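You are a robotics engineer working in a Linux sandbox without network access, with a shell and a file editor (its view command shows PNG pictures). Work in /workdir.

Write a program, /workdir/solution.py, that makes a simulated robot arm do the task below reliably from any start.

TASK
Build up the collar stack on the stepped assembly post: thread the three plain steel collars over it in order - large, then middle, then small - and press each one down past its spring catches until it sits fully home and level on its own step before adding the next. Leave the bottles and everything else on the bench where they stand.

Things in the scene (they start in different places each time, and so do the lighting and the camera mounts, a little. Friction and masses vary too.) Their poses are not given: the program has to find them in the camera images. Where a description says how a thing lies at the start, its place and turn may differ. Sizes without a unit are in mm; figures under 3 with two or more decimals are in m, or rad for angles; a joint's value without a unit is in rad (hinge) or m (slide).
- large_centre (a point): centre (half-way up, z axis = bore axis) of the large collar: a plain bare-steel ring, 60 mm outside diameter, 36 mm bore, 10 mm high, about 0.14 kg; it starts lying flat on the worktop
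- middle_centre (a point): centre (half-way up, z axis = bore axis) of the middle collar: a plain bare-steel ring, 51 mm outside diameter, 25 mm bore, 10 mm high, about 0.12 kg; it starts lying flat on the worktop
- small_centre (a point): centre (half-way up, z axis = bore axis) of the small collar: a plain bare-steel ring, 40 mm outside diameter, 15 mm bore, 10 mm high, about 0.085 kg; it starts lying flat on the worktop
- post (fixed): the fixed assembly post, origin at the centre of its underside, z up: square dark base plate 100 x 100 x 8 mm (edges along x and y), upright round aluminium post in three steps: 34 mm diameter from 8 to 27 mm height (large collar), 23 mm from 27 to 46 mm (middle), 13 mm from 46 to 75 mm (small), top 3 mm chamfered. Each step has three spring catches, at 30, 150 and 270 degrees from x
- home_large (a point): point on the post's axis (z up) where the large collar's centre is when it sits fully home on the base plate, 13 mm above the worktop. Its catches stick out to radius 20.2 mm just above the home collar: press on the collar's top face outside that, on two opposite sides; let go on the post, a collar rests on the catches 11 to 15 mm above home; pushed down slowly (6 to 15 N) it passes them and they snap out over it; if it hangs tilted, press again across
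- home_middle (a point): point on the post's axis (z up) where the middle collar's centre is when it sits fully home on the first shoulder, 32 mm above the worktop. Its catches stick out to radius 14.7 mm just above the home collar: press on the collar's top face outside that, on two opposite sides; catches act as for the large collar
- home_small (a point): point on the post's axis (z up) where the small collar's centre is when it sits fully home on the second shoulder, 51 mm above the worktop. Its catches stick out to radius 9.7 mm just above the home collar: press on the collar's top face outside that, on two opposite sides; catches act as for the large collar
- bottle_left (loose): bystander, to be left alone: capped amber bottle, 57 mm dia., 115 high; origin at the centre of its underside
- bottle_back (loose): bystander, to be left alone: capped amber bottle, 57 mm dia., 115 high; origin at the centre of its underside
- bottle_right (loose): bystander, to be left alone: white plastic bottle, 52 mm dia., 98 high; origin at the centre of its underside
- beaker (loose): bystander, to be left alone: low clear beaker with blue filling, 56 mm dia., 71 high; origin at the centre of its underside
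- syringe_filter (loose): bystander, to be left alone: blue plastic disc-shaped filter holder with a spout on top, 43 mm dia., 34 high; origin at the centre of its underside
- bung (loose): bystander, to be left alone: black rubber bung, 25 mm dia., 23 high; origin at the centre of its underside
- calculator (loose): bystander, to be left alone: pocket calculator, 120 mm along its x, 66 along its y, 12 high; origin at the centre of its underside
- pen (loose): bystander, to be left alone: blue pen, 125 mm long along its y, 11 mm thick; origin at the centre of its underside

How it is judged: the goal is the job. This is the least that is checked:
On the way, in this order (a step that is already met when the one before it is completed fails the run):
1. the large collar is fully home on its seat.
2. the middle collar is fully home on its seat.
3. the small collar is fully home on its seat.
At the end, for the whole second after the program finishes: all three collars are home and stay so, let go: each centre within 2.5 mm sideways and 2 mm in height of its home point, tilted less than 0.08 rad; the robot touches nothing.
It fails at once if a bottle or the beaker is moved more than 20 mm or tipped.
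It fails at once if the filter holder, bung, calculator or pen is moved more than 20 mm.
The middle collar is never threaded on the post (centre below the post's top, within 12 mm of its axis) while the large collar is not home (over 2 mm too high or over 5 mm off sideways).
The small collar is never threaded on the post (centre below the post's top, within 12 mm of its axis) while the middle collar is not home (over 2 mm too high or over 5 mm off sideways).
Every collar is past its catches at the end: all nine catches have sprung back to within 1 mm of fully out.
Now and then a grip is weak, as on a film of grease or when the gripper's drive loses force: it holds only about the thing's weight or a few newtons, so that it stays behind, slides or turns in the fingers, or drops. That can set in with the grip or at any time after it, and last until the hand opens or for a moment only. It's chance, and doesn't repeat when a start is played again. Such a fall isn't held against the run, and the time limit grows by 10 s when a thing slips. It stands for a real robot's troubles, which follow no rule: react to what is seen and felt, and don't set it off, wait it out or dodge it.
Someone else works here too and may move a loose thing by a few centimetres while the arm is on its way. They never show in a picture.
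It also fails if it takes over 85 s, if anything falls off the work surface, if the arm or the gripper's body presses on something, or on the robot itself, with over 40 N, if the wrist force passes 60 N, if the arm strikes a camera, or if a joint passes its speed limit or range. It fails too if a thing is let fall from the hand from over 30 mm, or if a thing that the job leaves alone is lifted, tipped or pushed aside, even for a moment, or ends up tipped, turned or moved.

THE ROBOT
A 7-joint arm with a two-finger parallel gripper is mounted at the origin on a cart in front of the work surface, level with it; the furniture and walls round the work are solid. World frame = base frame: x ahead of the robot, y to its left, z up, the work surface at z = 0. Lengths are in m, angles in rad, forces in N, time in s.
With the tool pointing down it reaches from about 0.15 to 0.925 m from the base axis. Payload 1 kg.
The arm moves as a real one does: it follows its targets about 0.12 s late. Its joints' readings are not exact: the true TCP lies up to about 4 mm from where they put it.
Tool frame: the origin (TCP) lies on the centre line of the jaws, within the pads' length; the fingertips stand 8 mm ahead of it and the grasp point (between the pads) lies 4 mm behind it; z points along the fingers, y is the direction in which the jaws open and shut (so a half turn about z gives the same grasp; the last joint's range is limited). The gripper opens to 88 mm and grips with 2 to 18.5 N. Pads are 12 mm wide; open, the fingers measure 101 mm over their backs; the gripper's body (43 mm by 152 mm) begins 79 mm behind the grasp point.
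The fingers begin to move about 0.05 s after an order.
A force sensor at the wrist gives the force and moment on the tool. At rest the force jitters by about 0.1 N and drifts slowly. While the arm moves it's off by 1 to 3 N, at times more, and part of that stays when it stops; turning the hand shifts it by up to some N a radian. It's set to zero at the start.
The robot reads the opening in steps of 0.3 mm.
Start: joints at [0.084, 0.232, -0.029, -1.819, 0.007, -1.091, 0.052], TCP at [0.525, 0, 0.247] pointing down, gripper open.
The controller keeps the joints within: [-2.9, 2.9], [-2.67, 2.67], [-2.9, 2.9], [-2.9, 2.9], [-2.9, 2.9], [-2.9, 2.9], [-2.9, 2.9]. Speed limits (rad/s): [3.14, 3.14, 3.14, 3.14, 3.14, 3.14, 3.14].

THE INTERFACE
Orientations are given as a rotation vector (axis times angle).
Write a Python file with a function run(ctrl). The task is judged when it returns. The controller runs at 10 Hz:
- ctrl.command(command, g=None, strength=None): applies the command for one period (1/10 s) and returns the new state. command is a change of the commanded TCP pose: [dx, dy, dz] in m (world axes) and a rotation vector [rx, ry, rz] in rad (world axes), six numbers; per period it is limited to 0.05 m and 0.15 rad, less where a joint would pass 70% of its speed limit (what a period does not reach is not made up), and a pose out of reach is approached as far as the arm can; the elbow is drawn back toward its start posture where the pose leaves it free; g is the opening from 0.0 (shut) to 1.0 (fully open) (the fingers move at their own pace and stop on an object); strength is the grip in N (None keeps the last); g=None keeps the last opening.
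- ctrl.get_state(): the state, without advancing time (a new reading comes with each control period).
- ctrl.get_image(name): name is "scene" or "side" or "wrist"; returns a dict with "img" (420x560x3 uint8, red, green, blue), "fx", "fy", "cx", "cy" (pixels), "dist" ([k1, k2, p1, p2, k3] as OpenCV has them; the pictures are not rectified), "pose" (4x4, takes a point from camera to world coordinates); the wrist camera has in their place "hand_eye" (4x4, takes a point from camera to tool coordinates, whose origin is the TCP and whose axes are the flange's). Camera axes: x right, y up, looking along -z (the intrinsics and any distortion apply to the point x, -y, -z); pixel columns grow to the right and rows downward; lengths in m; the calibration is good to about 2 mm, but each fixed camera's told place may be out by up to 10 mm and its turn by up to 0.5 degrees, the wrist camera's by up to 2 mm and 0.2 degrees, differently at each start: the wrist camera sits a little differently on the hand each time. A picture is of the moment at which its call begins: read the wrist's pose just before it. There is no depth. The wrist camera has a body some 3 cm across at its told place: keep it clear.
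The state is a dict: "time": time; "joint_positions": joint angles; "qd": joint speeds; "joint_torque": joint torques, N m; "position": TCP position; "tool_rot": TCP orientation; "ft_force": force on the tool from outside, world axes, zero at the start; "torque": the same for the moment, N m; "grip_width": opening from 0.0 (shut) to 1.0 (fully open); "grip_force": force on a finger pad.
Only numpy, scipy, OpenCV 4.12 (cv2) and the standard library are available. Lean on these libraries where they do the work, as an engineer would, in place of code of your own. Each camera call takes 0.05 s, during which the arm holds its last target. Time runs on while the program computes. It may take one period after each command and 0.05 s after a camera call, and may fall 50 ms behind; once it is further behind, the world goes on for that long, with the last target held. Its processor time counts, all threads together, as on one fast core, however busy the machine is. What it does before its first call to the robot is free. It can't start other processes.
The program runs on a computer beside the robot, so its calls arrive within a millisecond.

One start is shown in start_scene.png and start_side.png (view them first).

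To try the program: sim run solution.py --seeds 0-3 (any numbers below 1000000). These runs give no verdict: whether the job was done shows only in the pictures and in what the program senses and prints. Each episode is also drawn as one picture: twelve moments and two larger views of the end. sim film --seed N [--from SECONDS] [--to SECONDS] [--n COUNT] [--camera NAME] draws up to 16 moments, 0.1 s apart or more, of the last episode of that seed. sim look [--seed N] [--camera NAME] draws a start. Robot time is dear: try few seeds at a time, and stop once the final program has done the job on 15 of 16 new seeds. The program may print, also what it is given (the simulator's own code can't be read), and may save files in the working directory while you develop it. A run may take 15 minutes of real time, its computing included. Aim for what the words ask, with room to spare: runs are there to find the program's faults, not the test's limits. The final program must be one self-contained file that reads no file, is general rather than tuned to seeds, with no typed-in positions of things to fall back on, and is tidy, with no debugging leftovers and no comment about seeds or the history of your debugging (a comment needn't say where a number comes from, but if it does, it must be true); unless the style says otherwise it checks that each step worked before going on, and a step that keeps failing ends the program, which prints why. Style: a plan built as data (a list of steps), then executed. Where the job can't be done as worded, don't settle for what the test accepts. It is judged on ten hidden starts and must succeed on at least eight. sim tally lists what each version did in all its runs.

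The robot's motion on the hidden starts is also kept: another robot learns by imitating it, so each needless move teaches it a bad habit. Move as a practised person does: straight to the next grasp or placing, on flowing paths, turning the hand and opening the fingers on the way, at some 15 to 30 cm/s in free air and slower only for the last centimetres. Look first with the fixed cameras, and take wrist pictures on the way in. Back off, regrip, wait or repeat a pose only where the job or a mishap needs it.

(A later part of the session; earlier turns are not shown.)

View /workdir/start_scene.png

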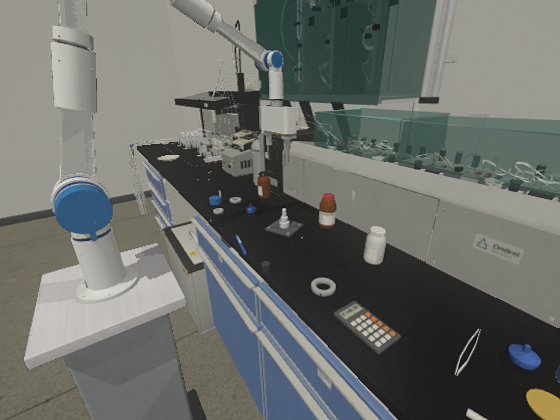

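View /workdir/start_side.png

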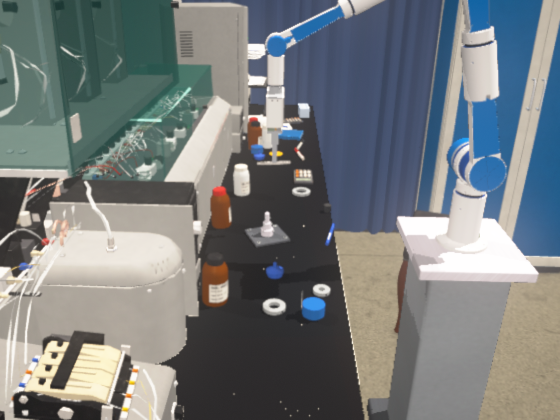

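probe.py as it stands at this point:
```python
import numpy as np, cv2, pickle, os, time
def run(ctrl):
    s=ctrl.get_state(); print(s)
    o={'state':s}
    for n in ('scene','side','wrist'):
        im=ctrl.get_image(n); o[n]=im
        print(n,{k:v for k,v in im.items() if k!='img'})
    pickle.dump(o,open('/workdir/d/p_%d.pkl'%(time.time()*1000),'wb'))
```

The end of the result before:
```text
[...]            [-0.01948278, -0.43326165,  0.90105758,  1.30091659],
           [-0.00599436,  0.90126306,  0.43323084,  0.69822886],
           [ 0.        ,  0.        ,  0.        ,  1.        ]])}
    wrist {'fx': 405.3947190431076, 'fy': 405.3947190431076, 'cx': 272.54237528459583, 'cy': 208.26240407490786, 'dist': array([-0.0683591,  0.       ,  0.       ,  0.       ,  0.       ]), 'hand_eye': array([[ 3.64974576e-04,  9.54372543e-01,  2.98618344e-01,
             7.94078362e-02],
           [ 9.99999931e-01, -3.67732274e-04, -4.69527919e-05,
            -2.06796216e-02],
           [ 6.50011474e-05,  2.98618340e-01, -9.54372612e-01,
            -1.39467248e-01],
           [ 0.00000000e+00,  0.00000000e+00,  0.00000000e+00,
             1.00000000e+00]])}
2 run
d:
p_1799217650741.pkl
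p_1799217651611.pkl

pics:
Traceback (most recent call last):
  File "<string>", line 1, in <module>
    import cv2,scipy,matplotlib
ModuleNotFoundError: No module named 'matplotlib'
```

```bash
cd /workdir; cat > v.py <<'E'
import pickle,glob,cv2,numpy as np
rows=[]
for i,f in enumerate(sorted(glob.glob('d/p_*.pkl'))):
    o=pickle.load(open(f,'rb'))
    for n in ('scene','side','wrist'):
        cv2.imwrite(f'd/{n}{i}.png',cv2.resize(o[n]['img'][...,::-1],None,fx=2.5,fy=2.5,interpolation=cv2.INTER_CUBIC))
E
python3 v.py; for s in 2 3 4 5; do sim look --seed $s --camera side; done; sim look --seed 6; ls pics
```

View /workdir/d/wrist0.png

View /workdir/d/side1.png

View /workdir/d/scene1.png

```text
picture: /workdir/pics/look_1.png
picture: /workdir/pics/look_2.png
picture: /workdir/pics/look_3.png
picture: /workdir/pics/look_4.png
picture: /workdir/pics/look_5.png
look_1.png
look_2.png
look_3.png
look_4.png
look_5.png
```

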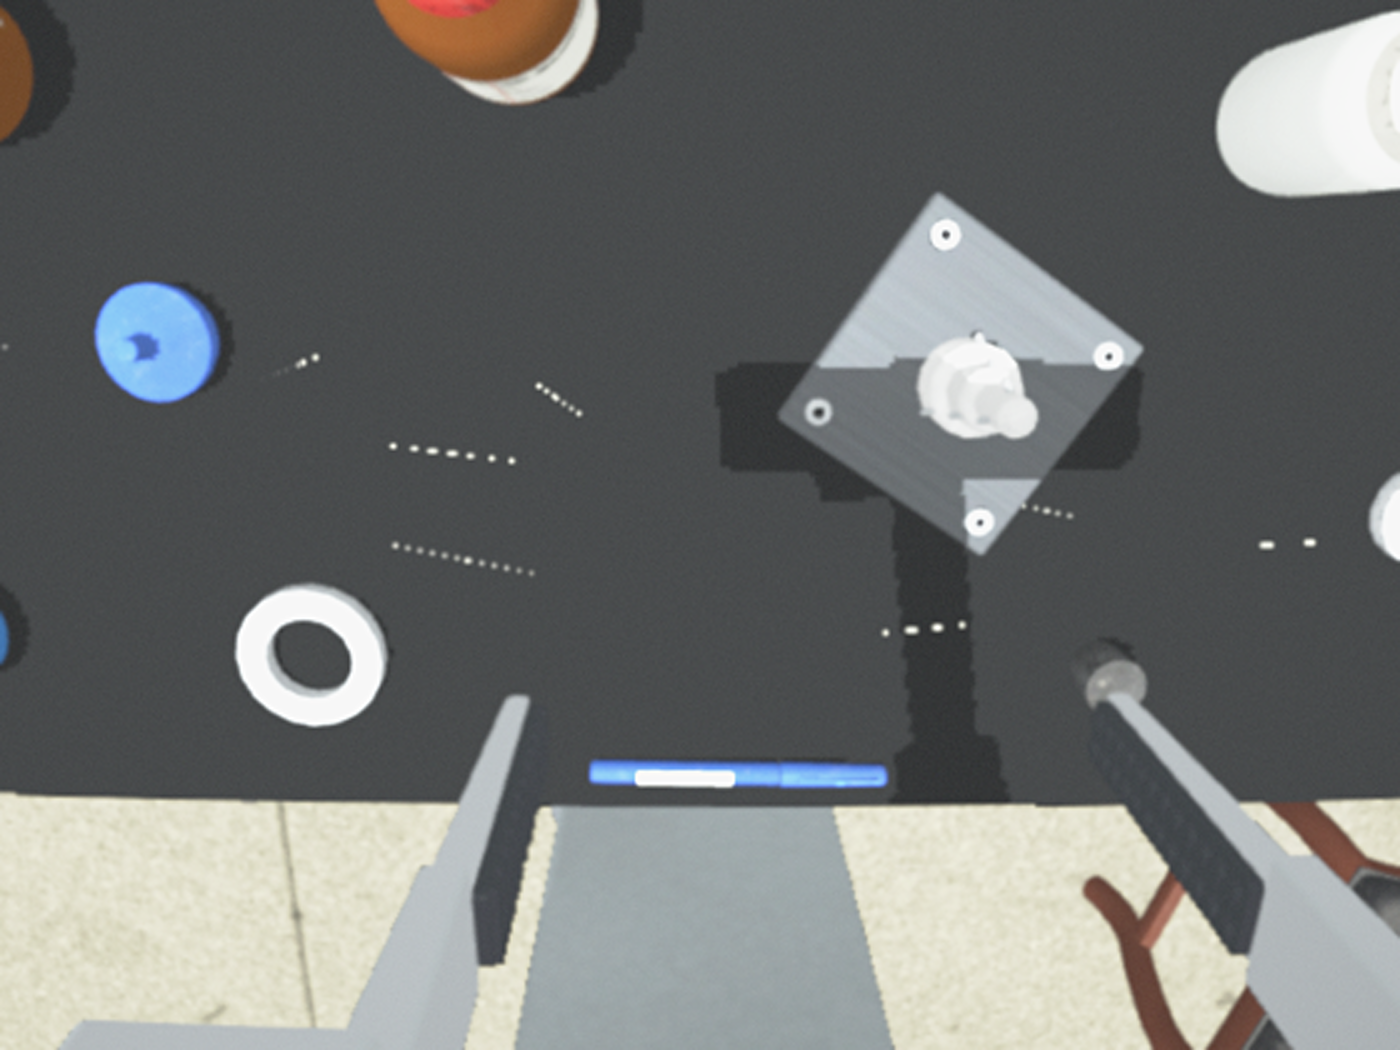

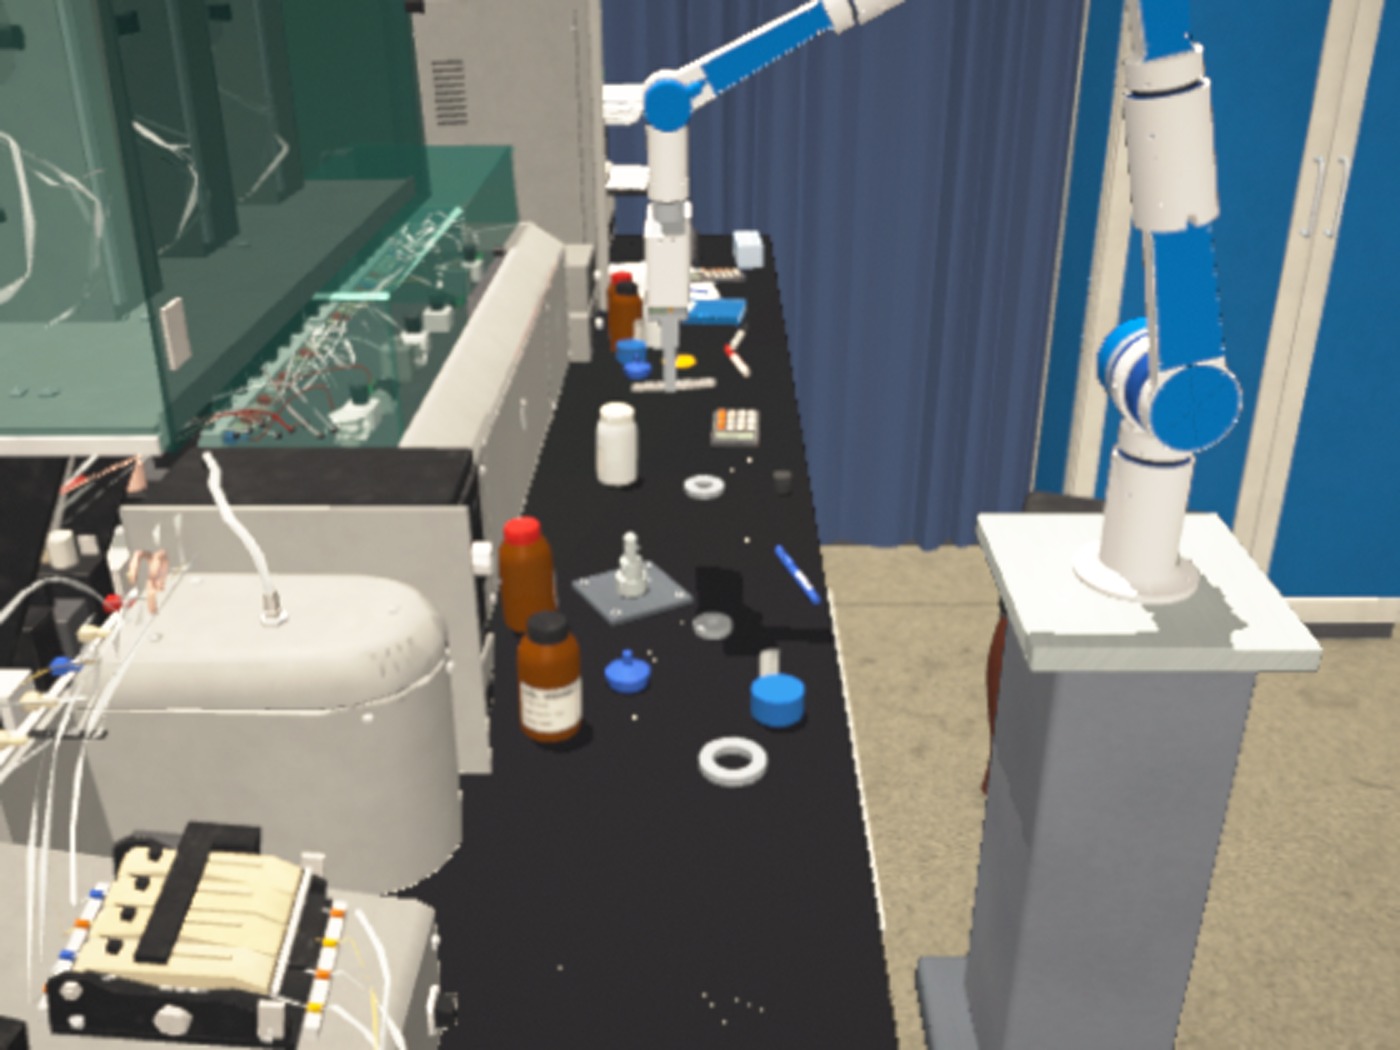

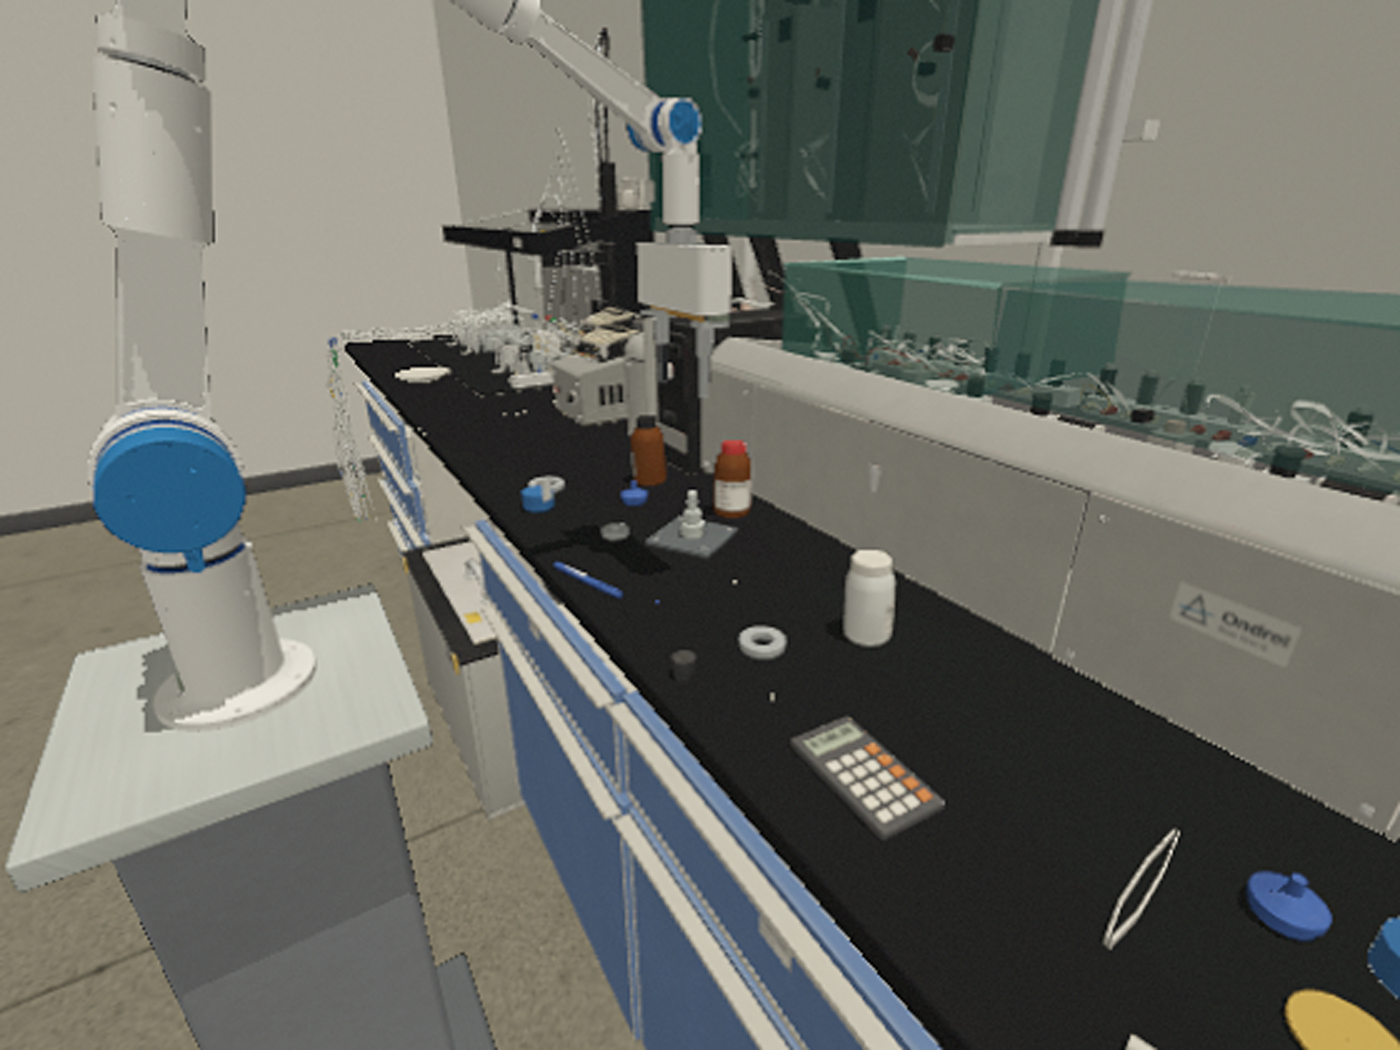

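```bash
cd /workdir; sed -i '/print/d; s/^    o={/    s=ctrl.get_state()\n    o={/' probe.py; cat probe.py; sim run probe.py --seeds 2-15 | tail -3
cat > ortho.py <<'E'
import pickle,glob,cv2,numpy as np
from scipy.spatial.transform import Rotation as R
def proj(im,T,P):
    q=(P-T[:3,3])@T[:3,:3]; x=q[...,0]/-q[...,2]; y=q[...,1]/q[...,2]
    k=1+im['dist'][0]*(x*x+y*y)
    return np.stack([x*k*im['fx']+im['cx'],y*k*im['fy']+im['cy']],-1)
xs=np.arange(.78,.28,-.0015); ys=np.arange(.5,-.5,-.0015)
P=np.stack(np.broadcast_arrays(xs[:,None],ys[None],.008),-1)
rows=[]
for i,f in enumerate(sorted(glob.glob('d/p_*.pkl'))):
    o=pickle.load(open(f,'rb')); r=[]
    for n in ('scene','side','wrist'):
        im=o[n]
        if n=='wrist':
            T=np.eye(4);T[:3,:3]=R.from_rotvec(o['state']['tool_rot']).as_matrix();T[:3,3]=o['state']['position'];T=T@im['hand_eye']
        else:T=im['pose']
        uv=proj(im,T,P).astype('f4')
        r.append(cv2.remap(im['img'][...,::-1],uv[...,0],uv[...,1],cv2.INTER_LINEAR))
    rows.append(np.hstack(r))
for k in range(0,len(rows),4): cv2.imwrite(f'd/o{k//4}.png',np.vstack(rows[k:k+4]))
E
python3 ortho.py
```

View /workdir/d/o0.png

View /workdir/d/o1.png

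View /workdir/d/o2.png

View /workdir/d/o3.png

```text
import numpy as np, cv2, pickle, os, time
def run(ctrl):
    s=ctrl.get_state()
    o={'state':s}
    for n in ('scene','side','wrist'):
        im=ctrl.get_image(n); o[n]=im
    pickle.dump(o,open('/workdir/d/p_%d.pkl'%(time.time()*1000),'wb'))
seed 15: ran (1.45 s)
  peaks (forces smoothed over 0.04 s; joint_speed as a share of its limit): {'wrist_N': 0.0, 'joint_speed': 0.0}
14 run
```

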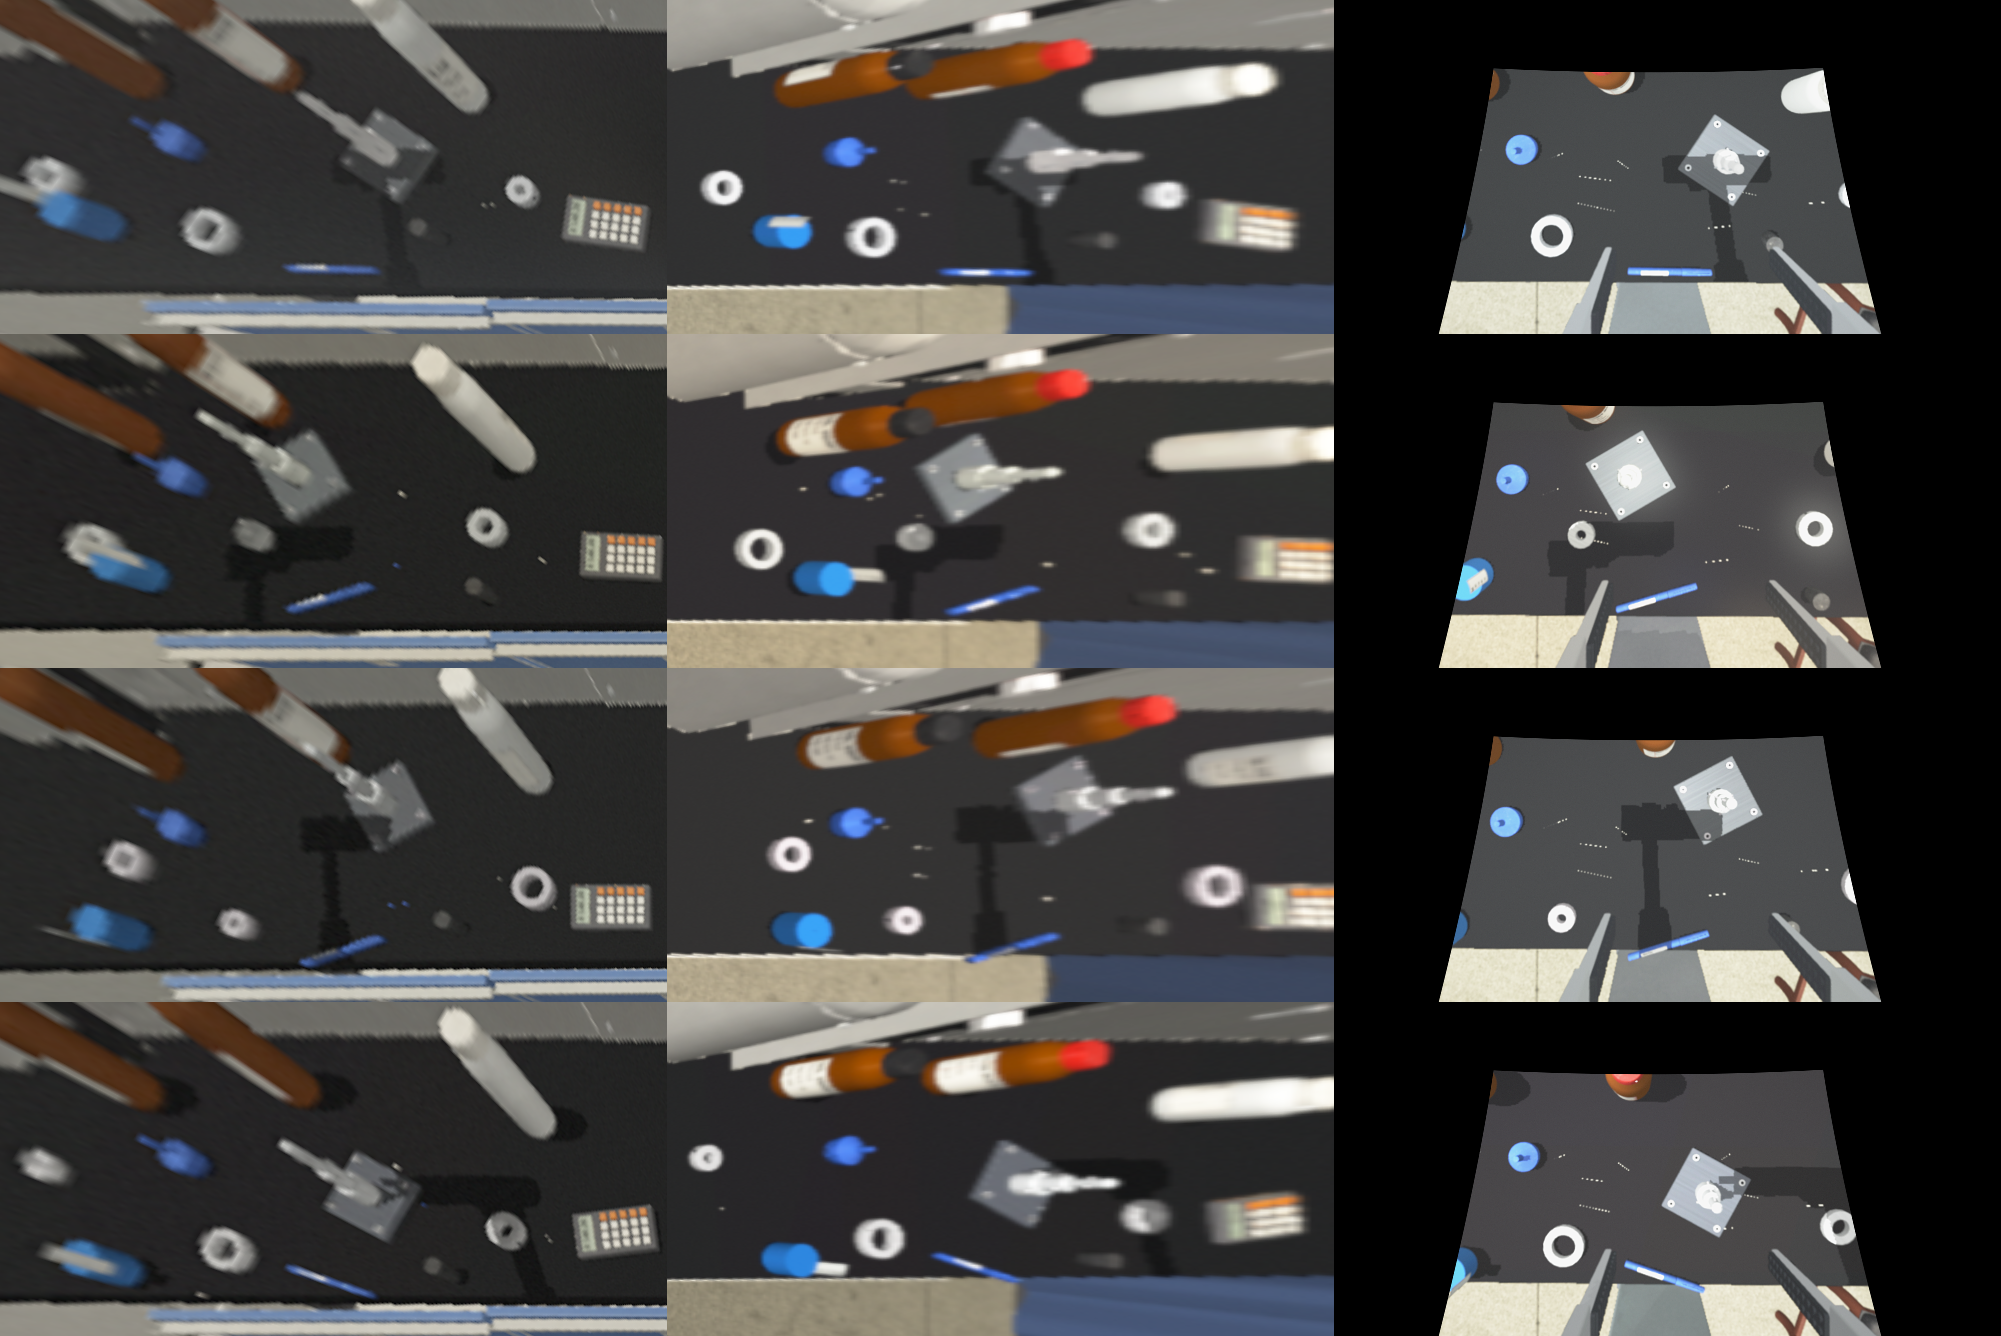

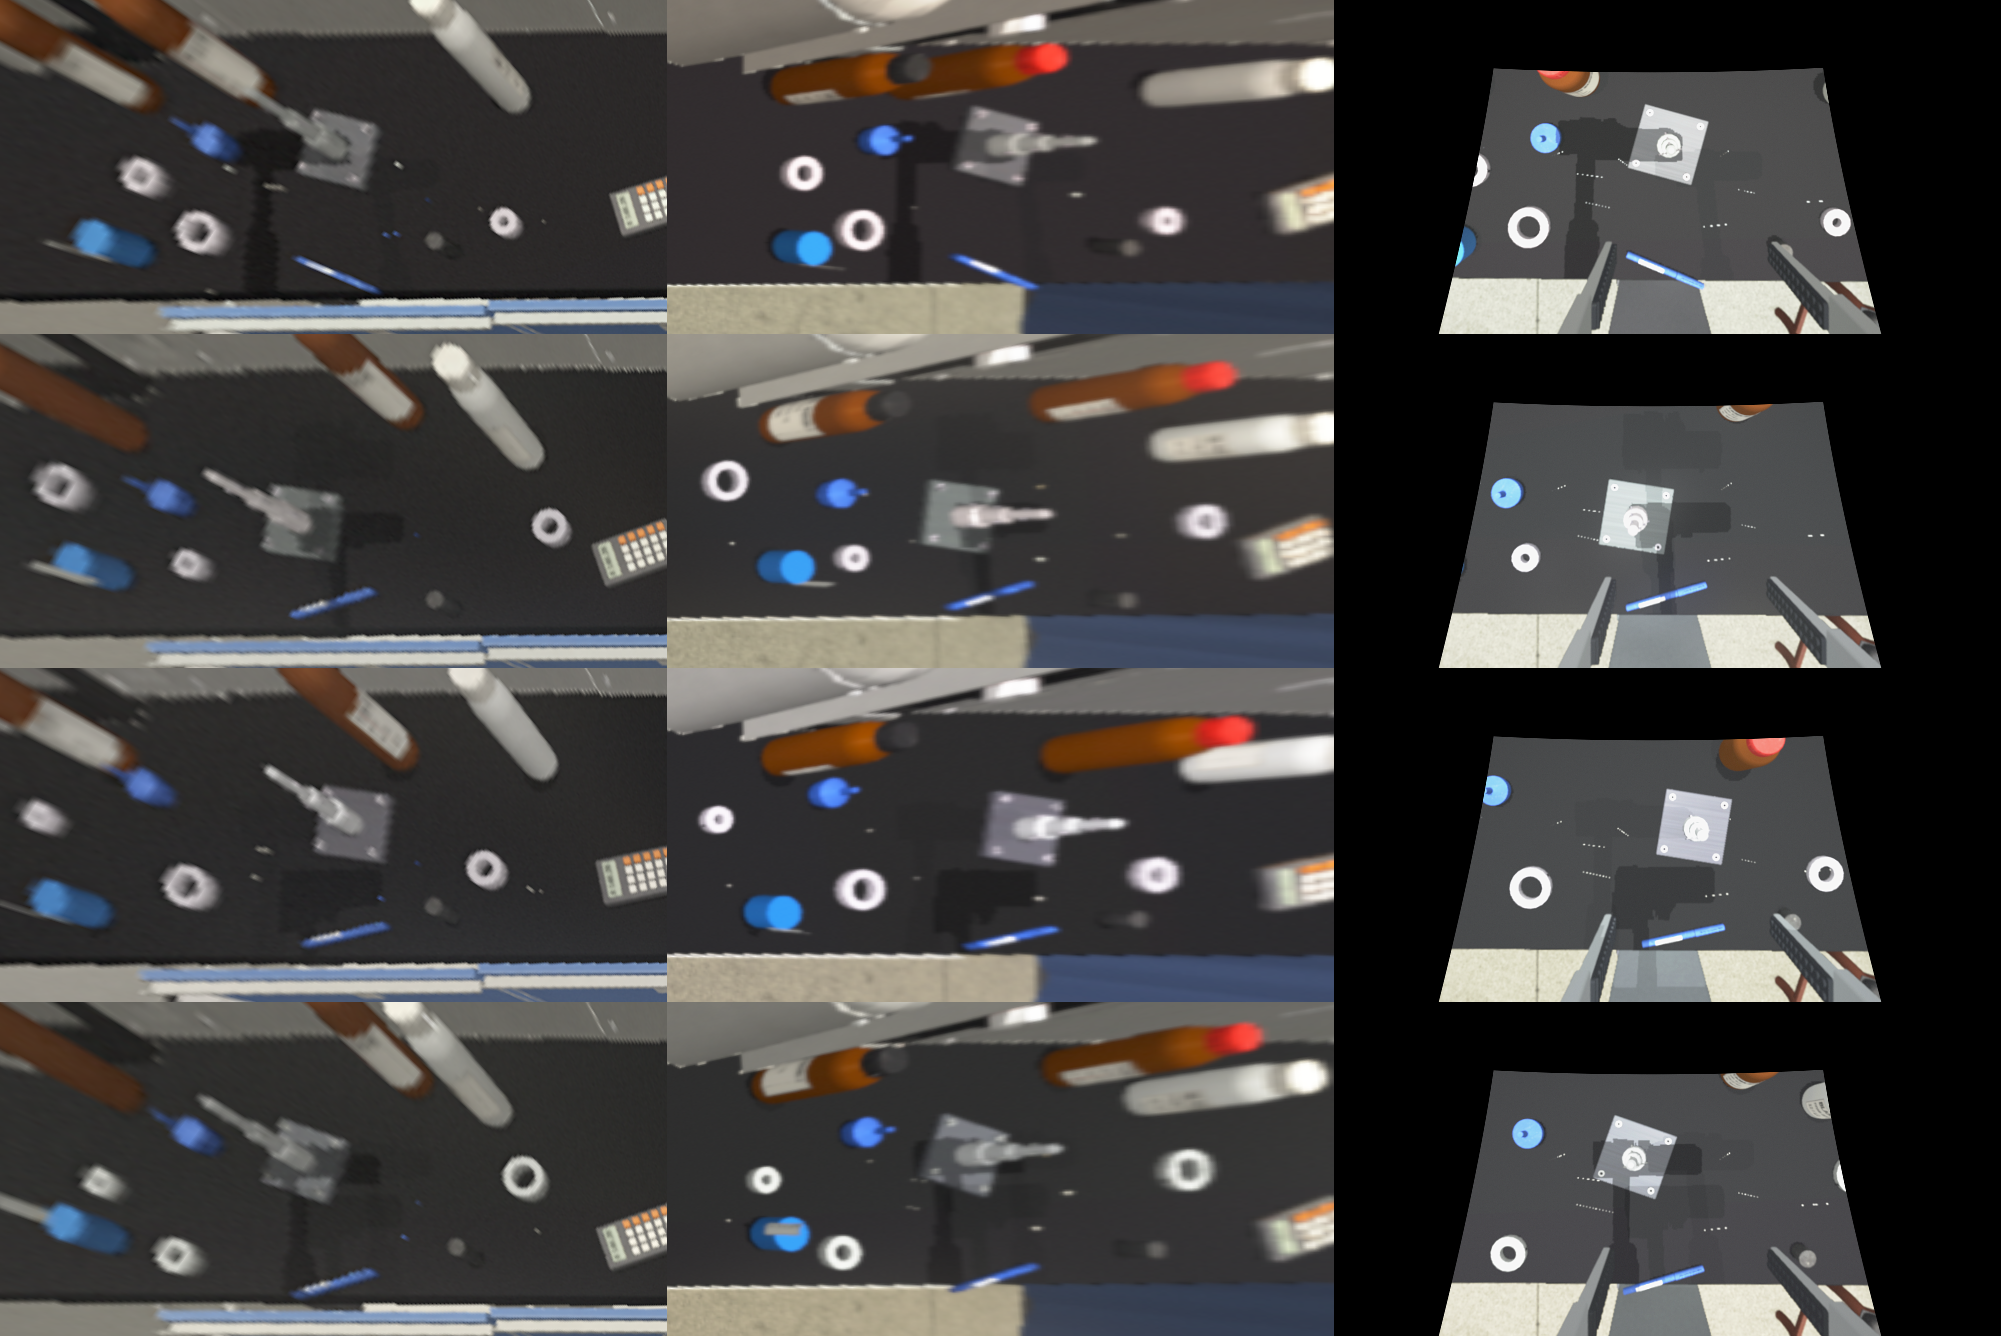

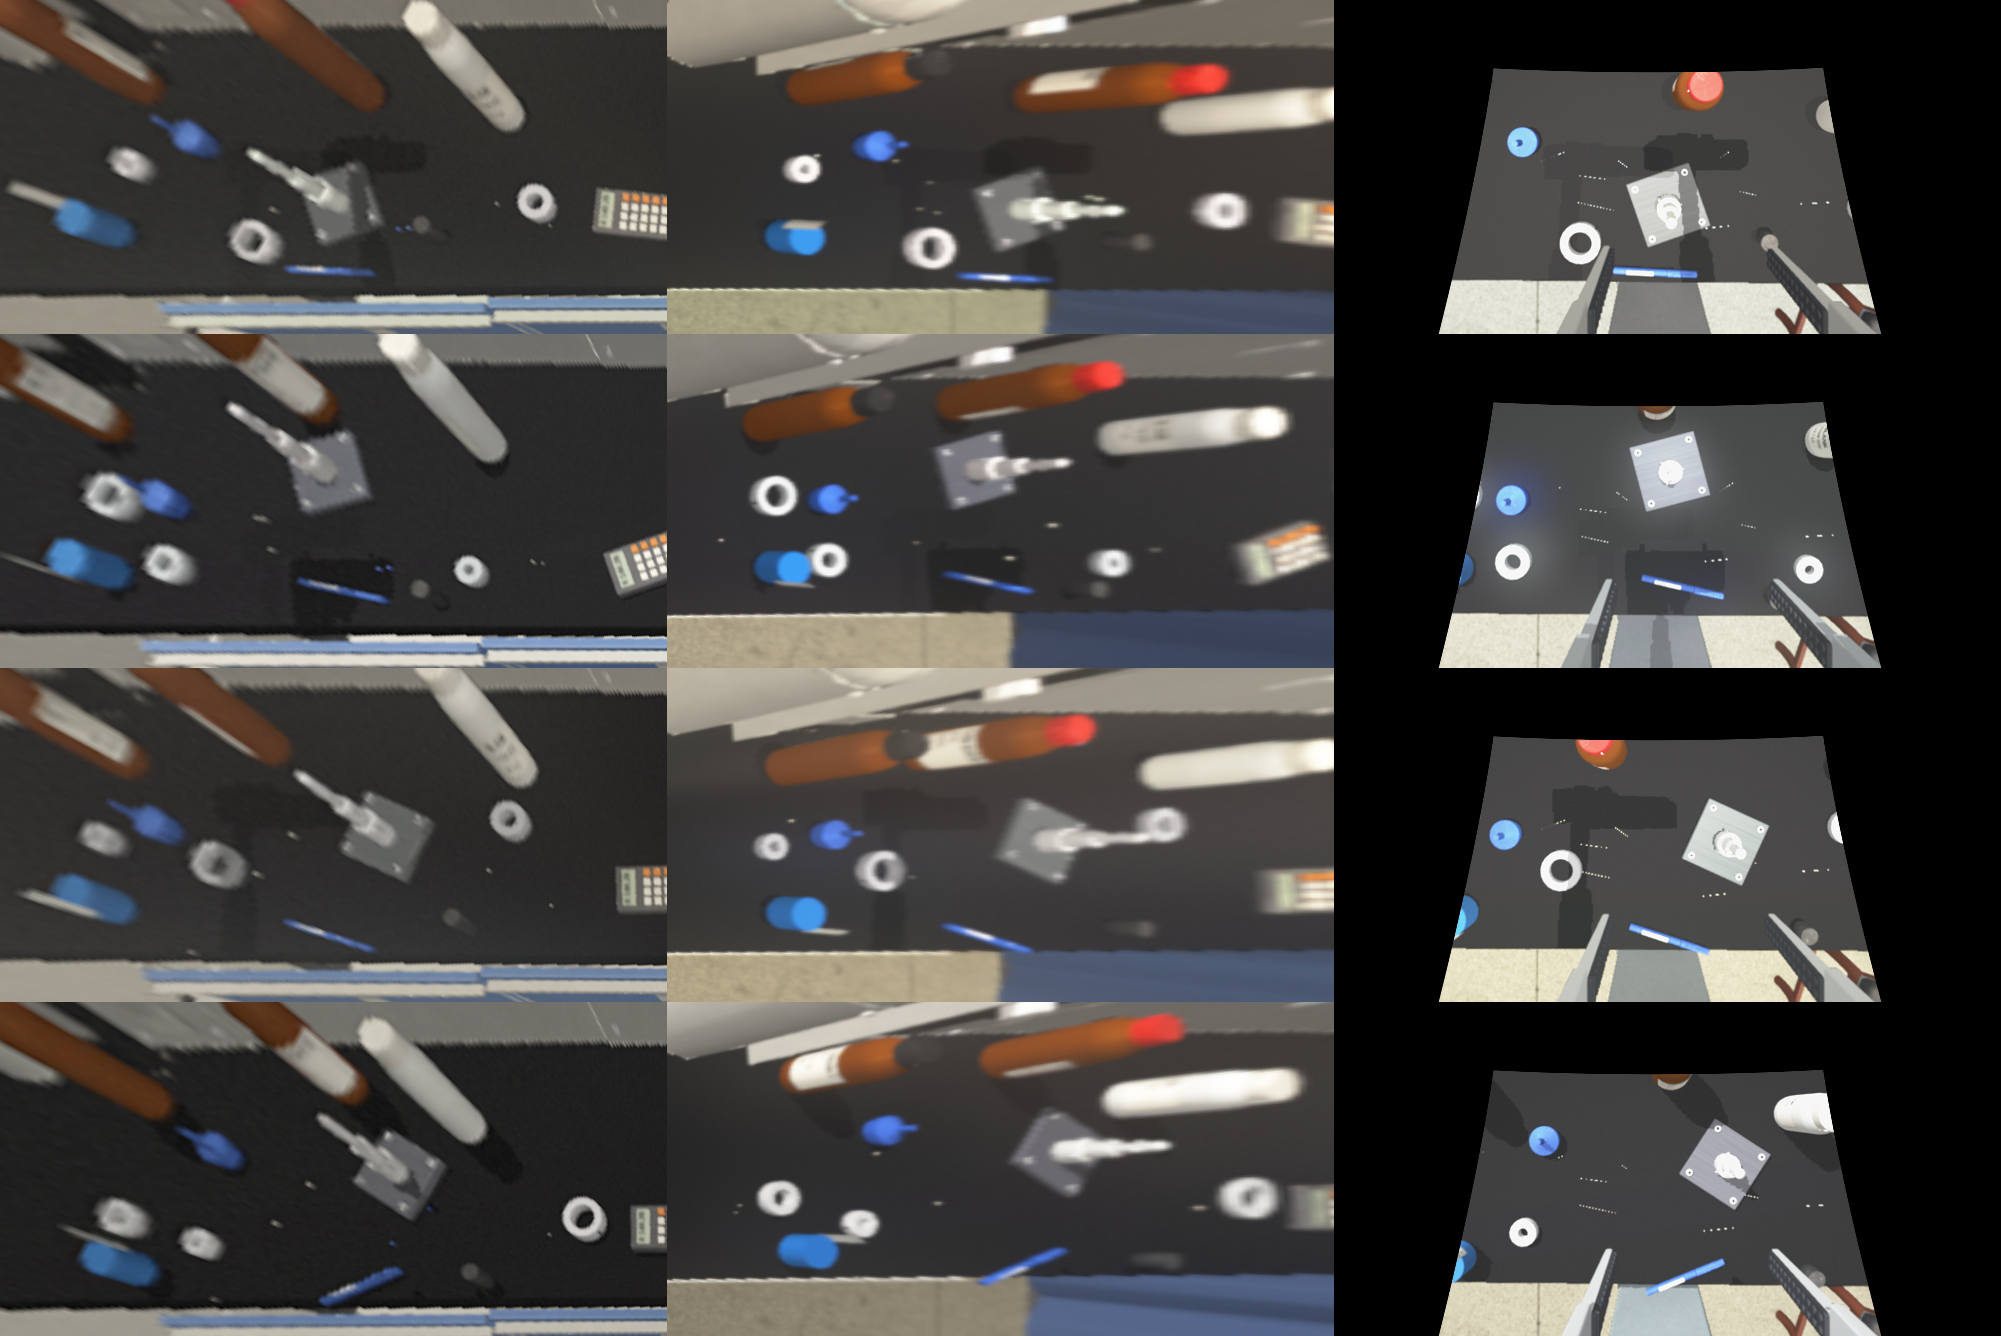

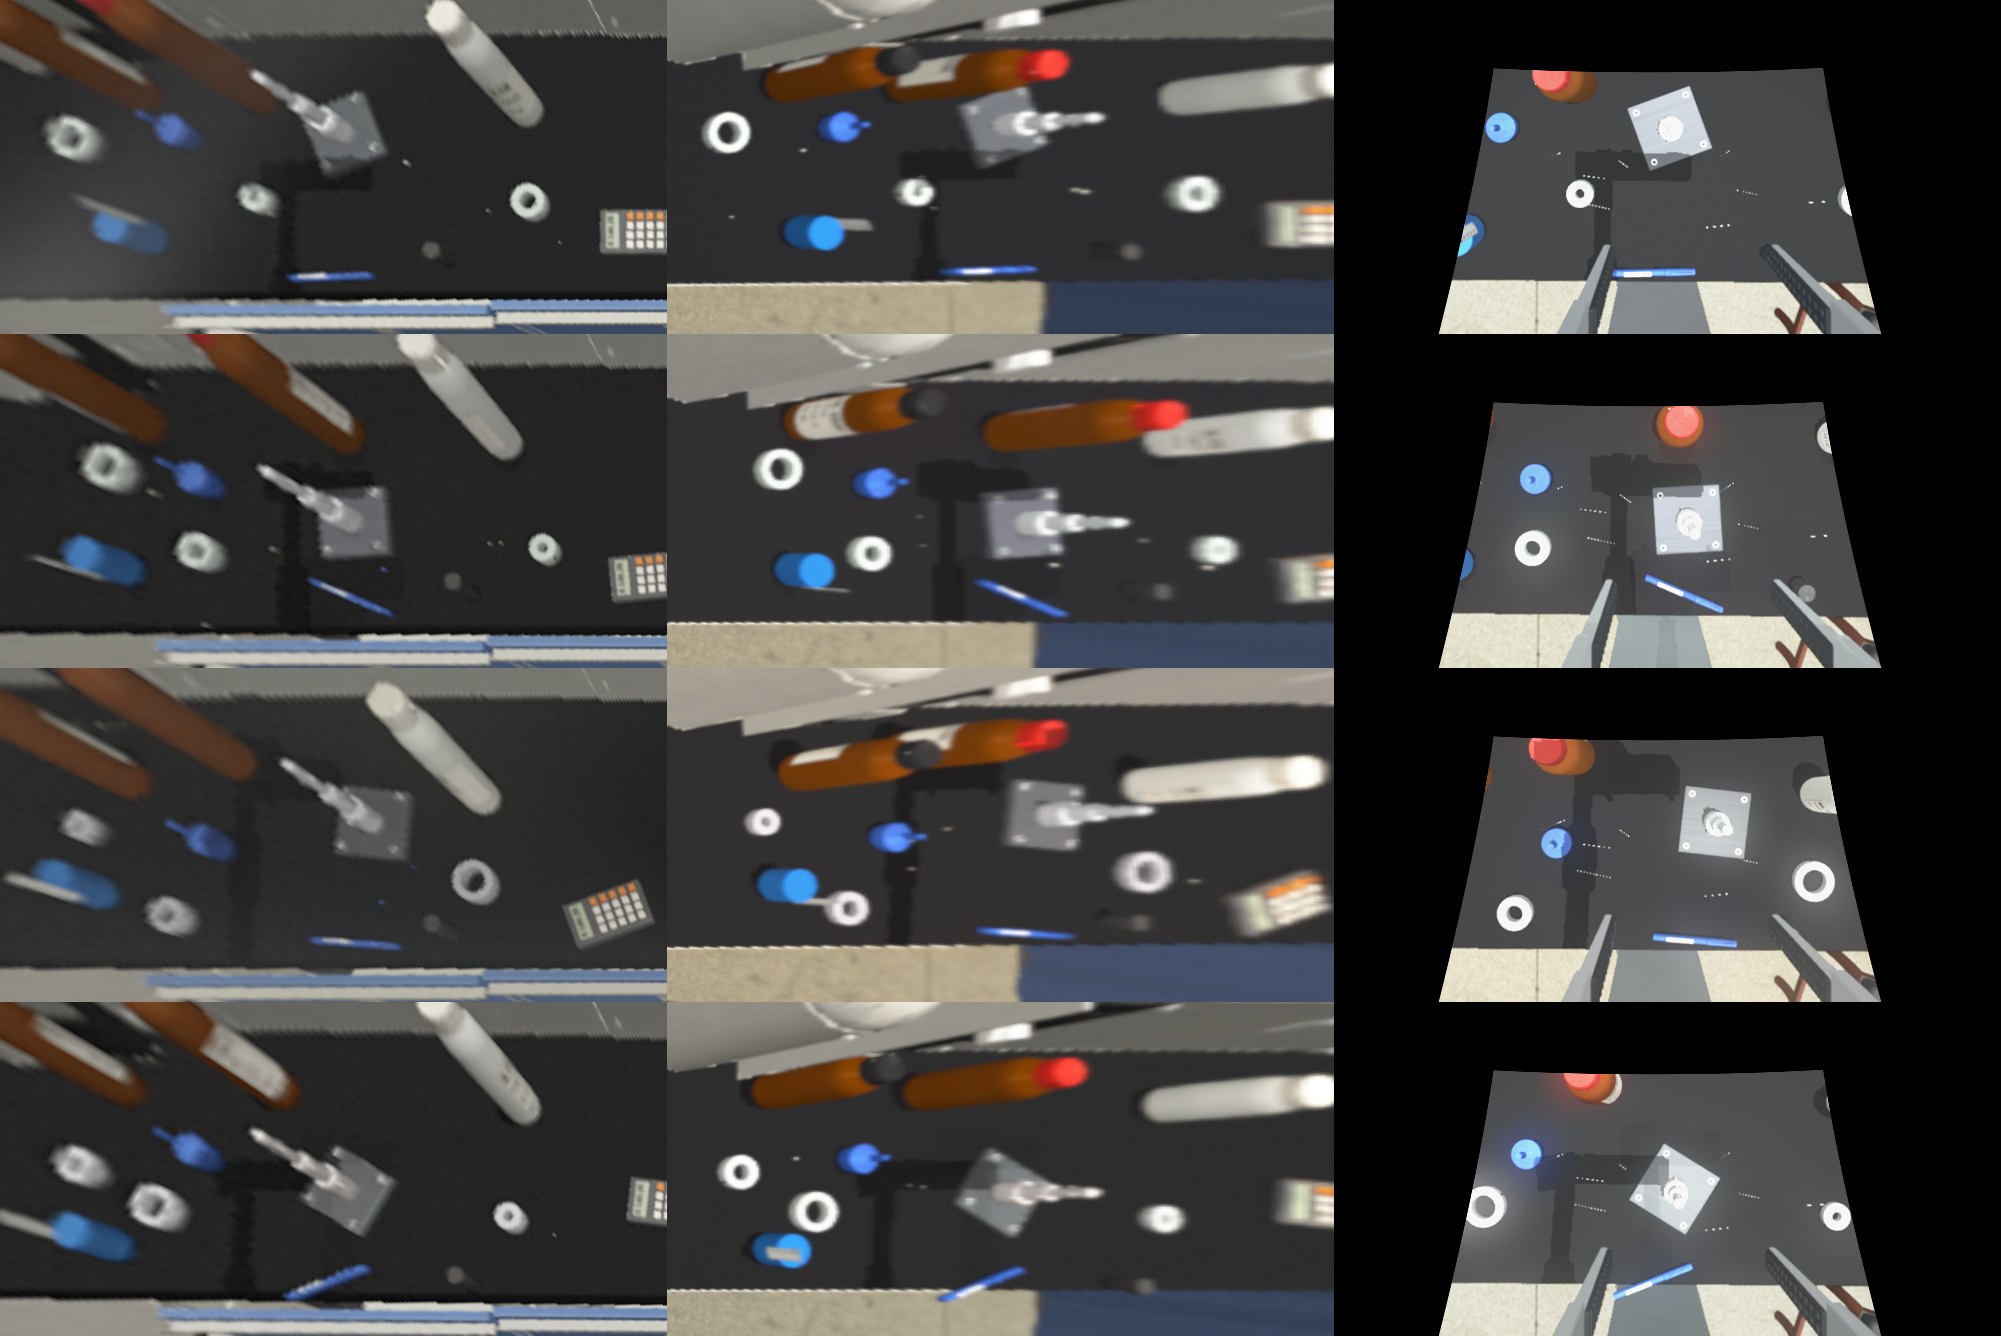

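```bash
cd /workdir; cat > v2.py <<'E'
import pickle,glob,cv2,numpy as np
exec(open('ortho.py').read().split('xs=')[0])
c=[(390,160),(296,142),(384,132),(372,190),(334,144),(302,182),(360,158),(301,155),(334,205),(336,137),(392,174),(391,162),(336,128),(353,185),(381,154),(340,187)]
t=[]
for i,f in enumerate(sorted(glob.glob('d/p_*.pkl'))):
    o=pickle.load(open(f,'rb'));im=o['wrist']
    T=np.eye(4);T[:3,:3]=R.from_rotvec(o['state']['tool_rot']).as_matrix();T[:3,3]=o['state']['position'];T=T@im['hand_eye']
    g=np.arange(.08,-.08,-.0004)
    P=np.stack(np.broadcast_arrays(.78-.0015*c[i][1]+g[:,None],.5-.0015*c[i][0]+g[None],.008),-1)
    uv=proj(im,T,P).astype('f4')
    t.append(cv2.remap(im['img'][...,::-1],uv[...,0],uv[...,1],cv2.INTER_CUBIC))
cv2.imwrite('d/t.png',np.vstack([np.hstack(t[k:k+4]) for k in range(0,16,4)]))
E
python3 v2.py
```

View /workdir/d/t.png

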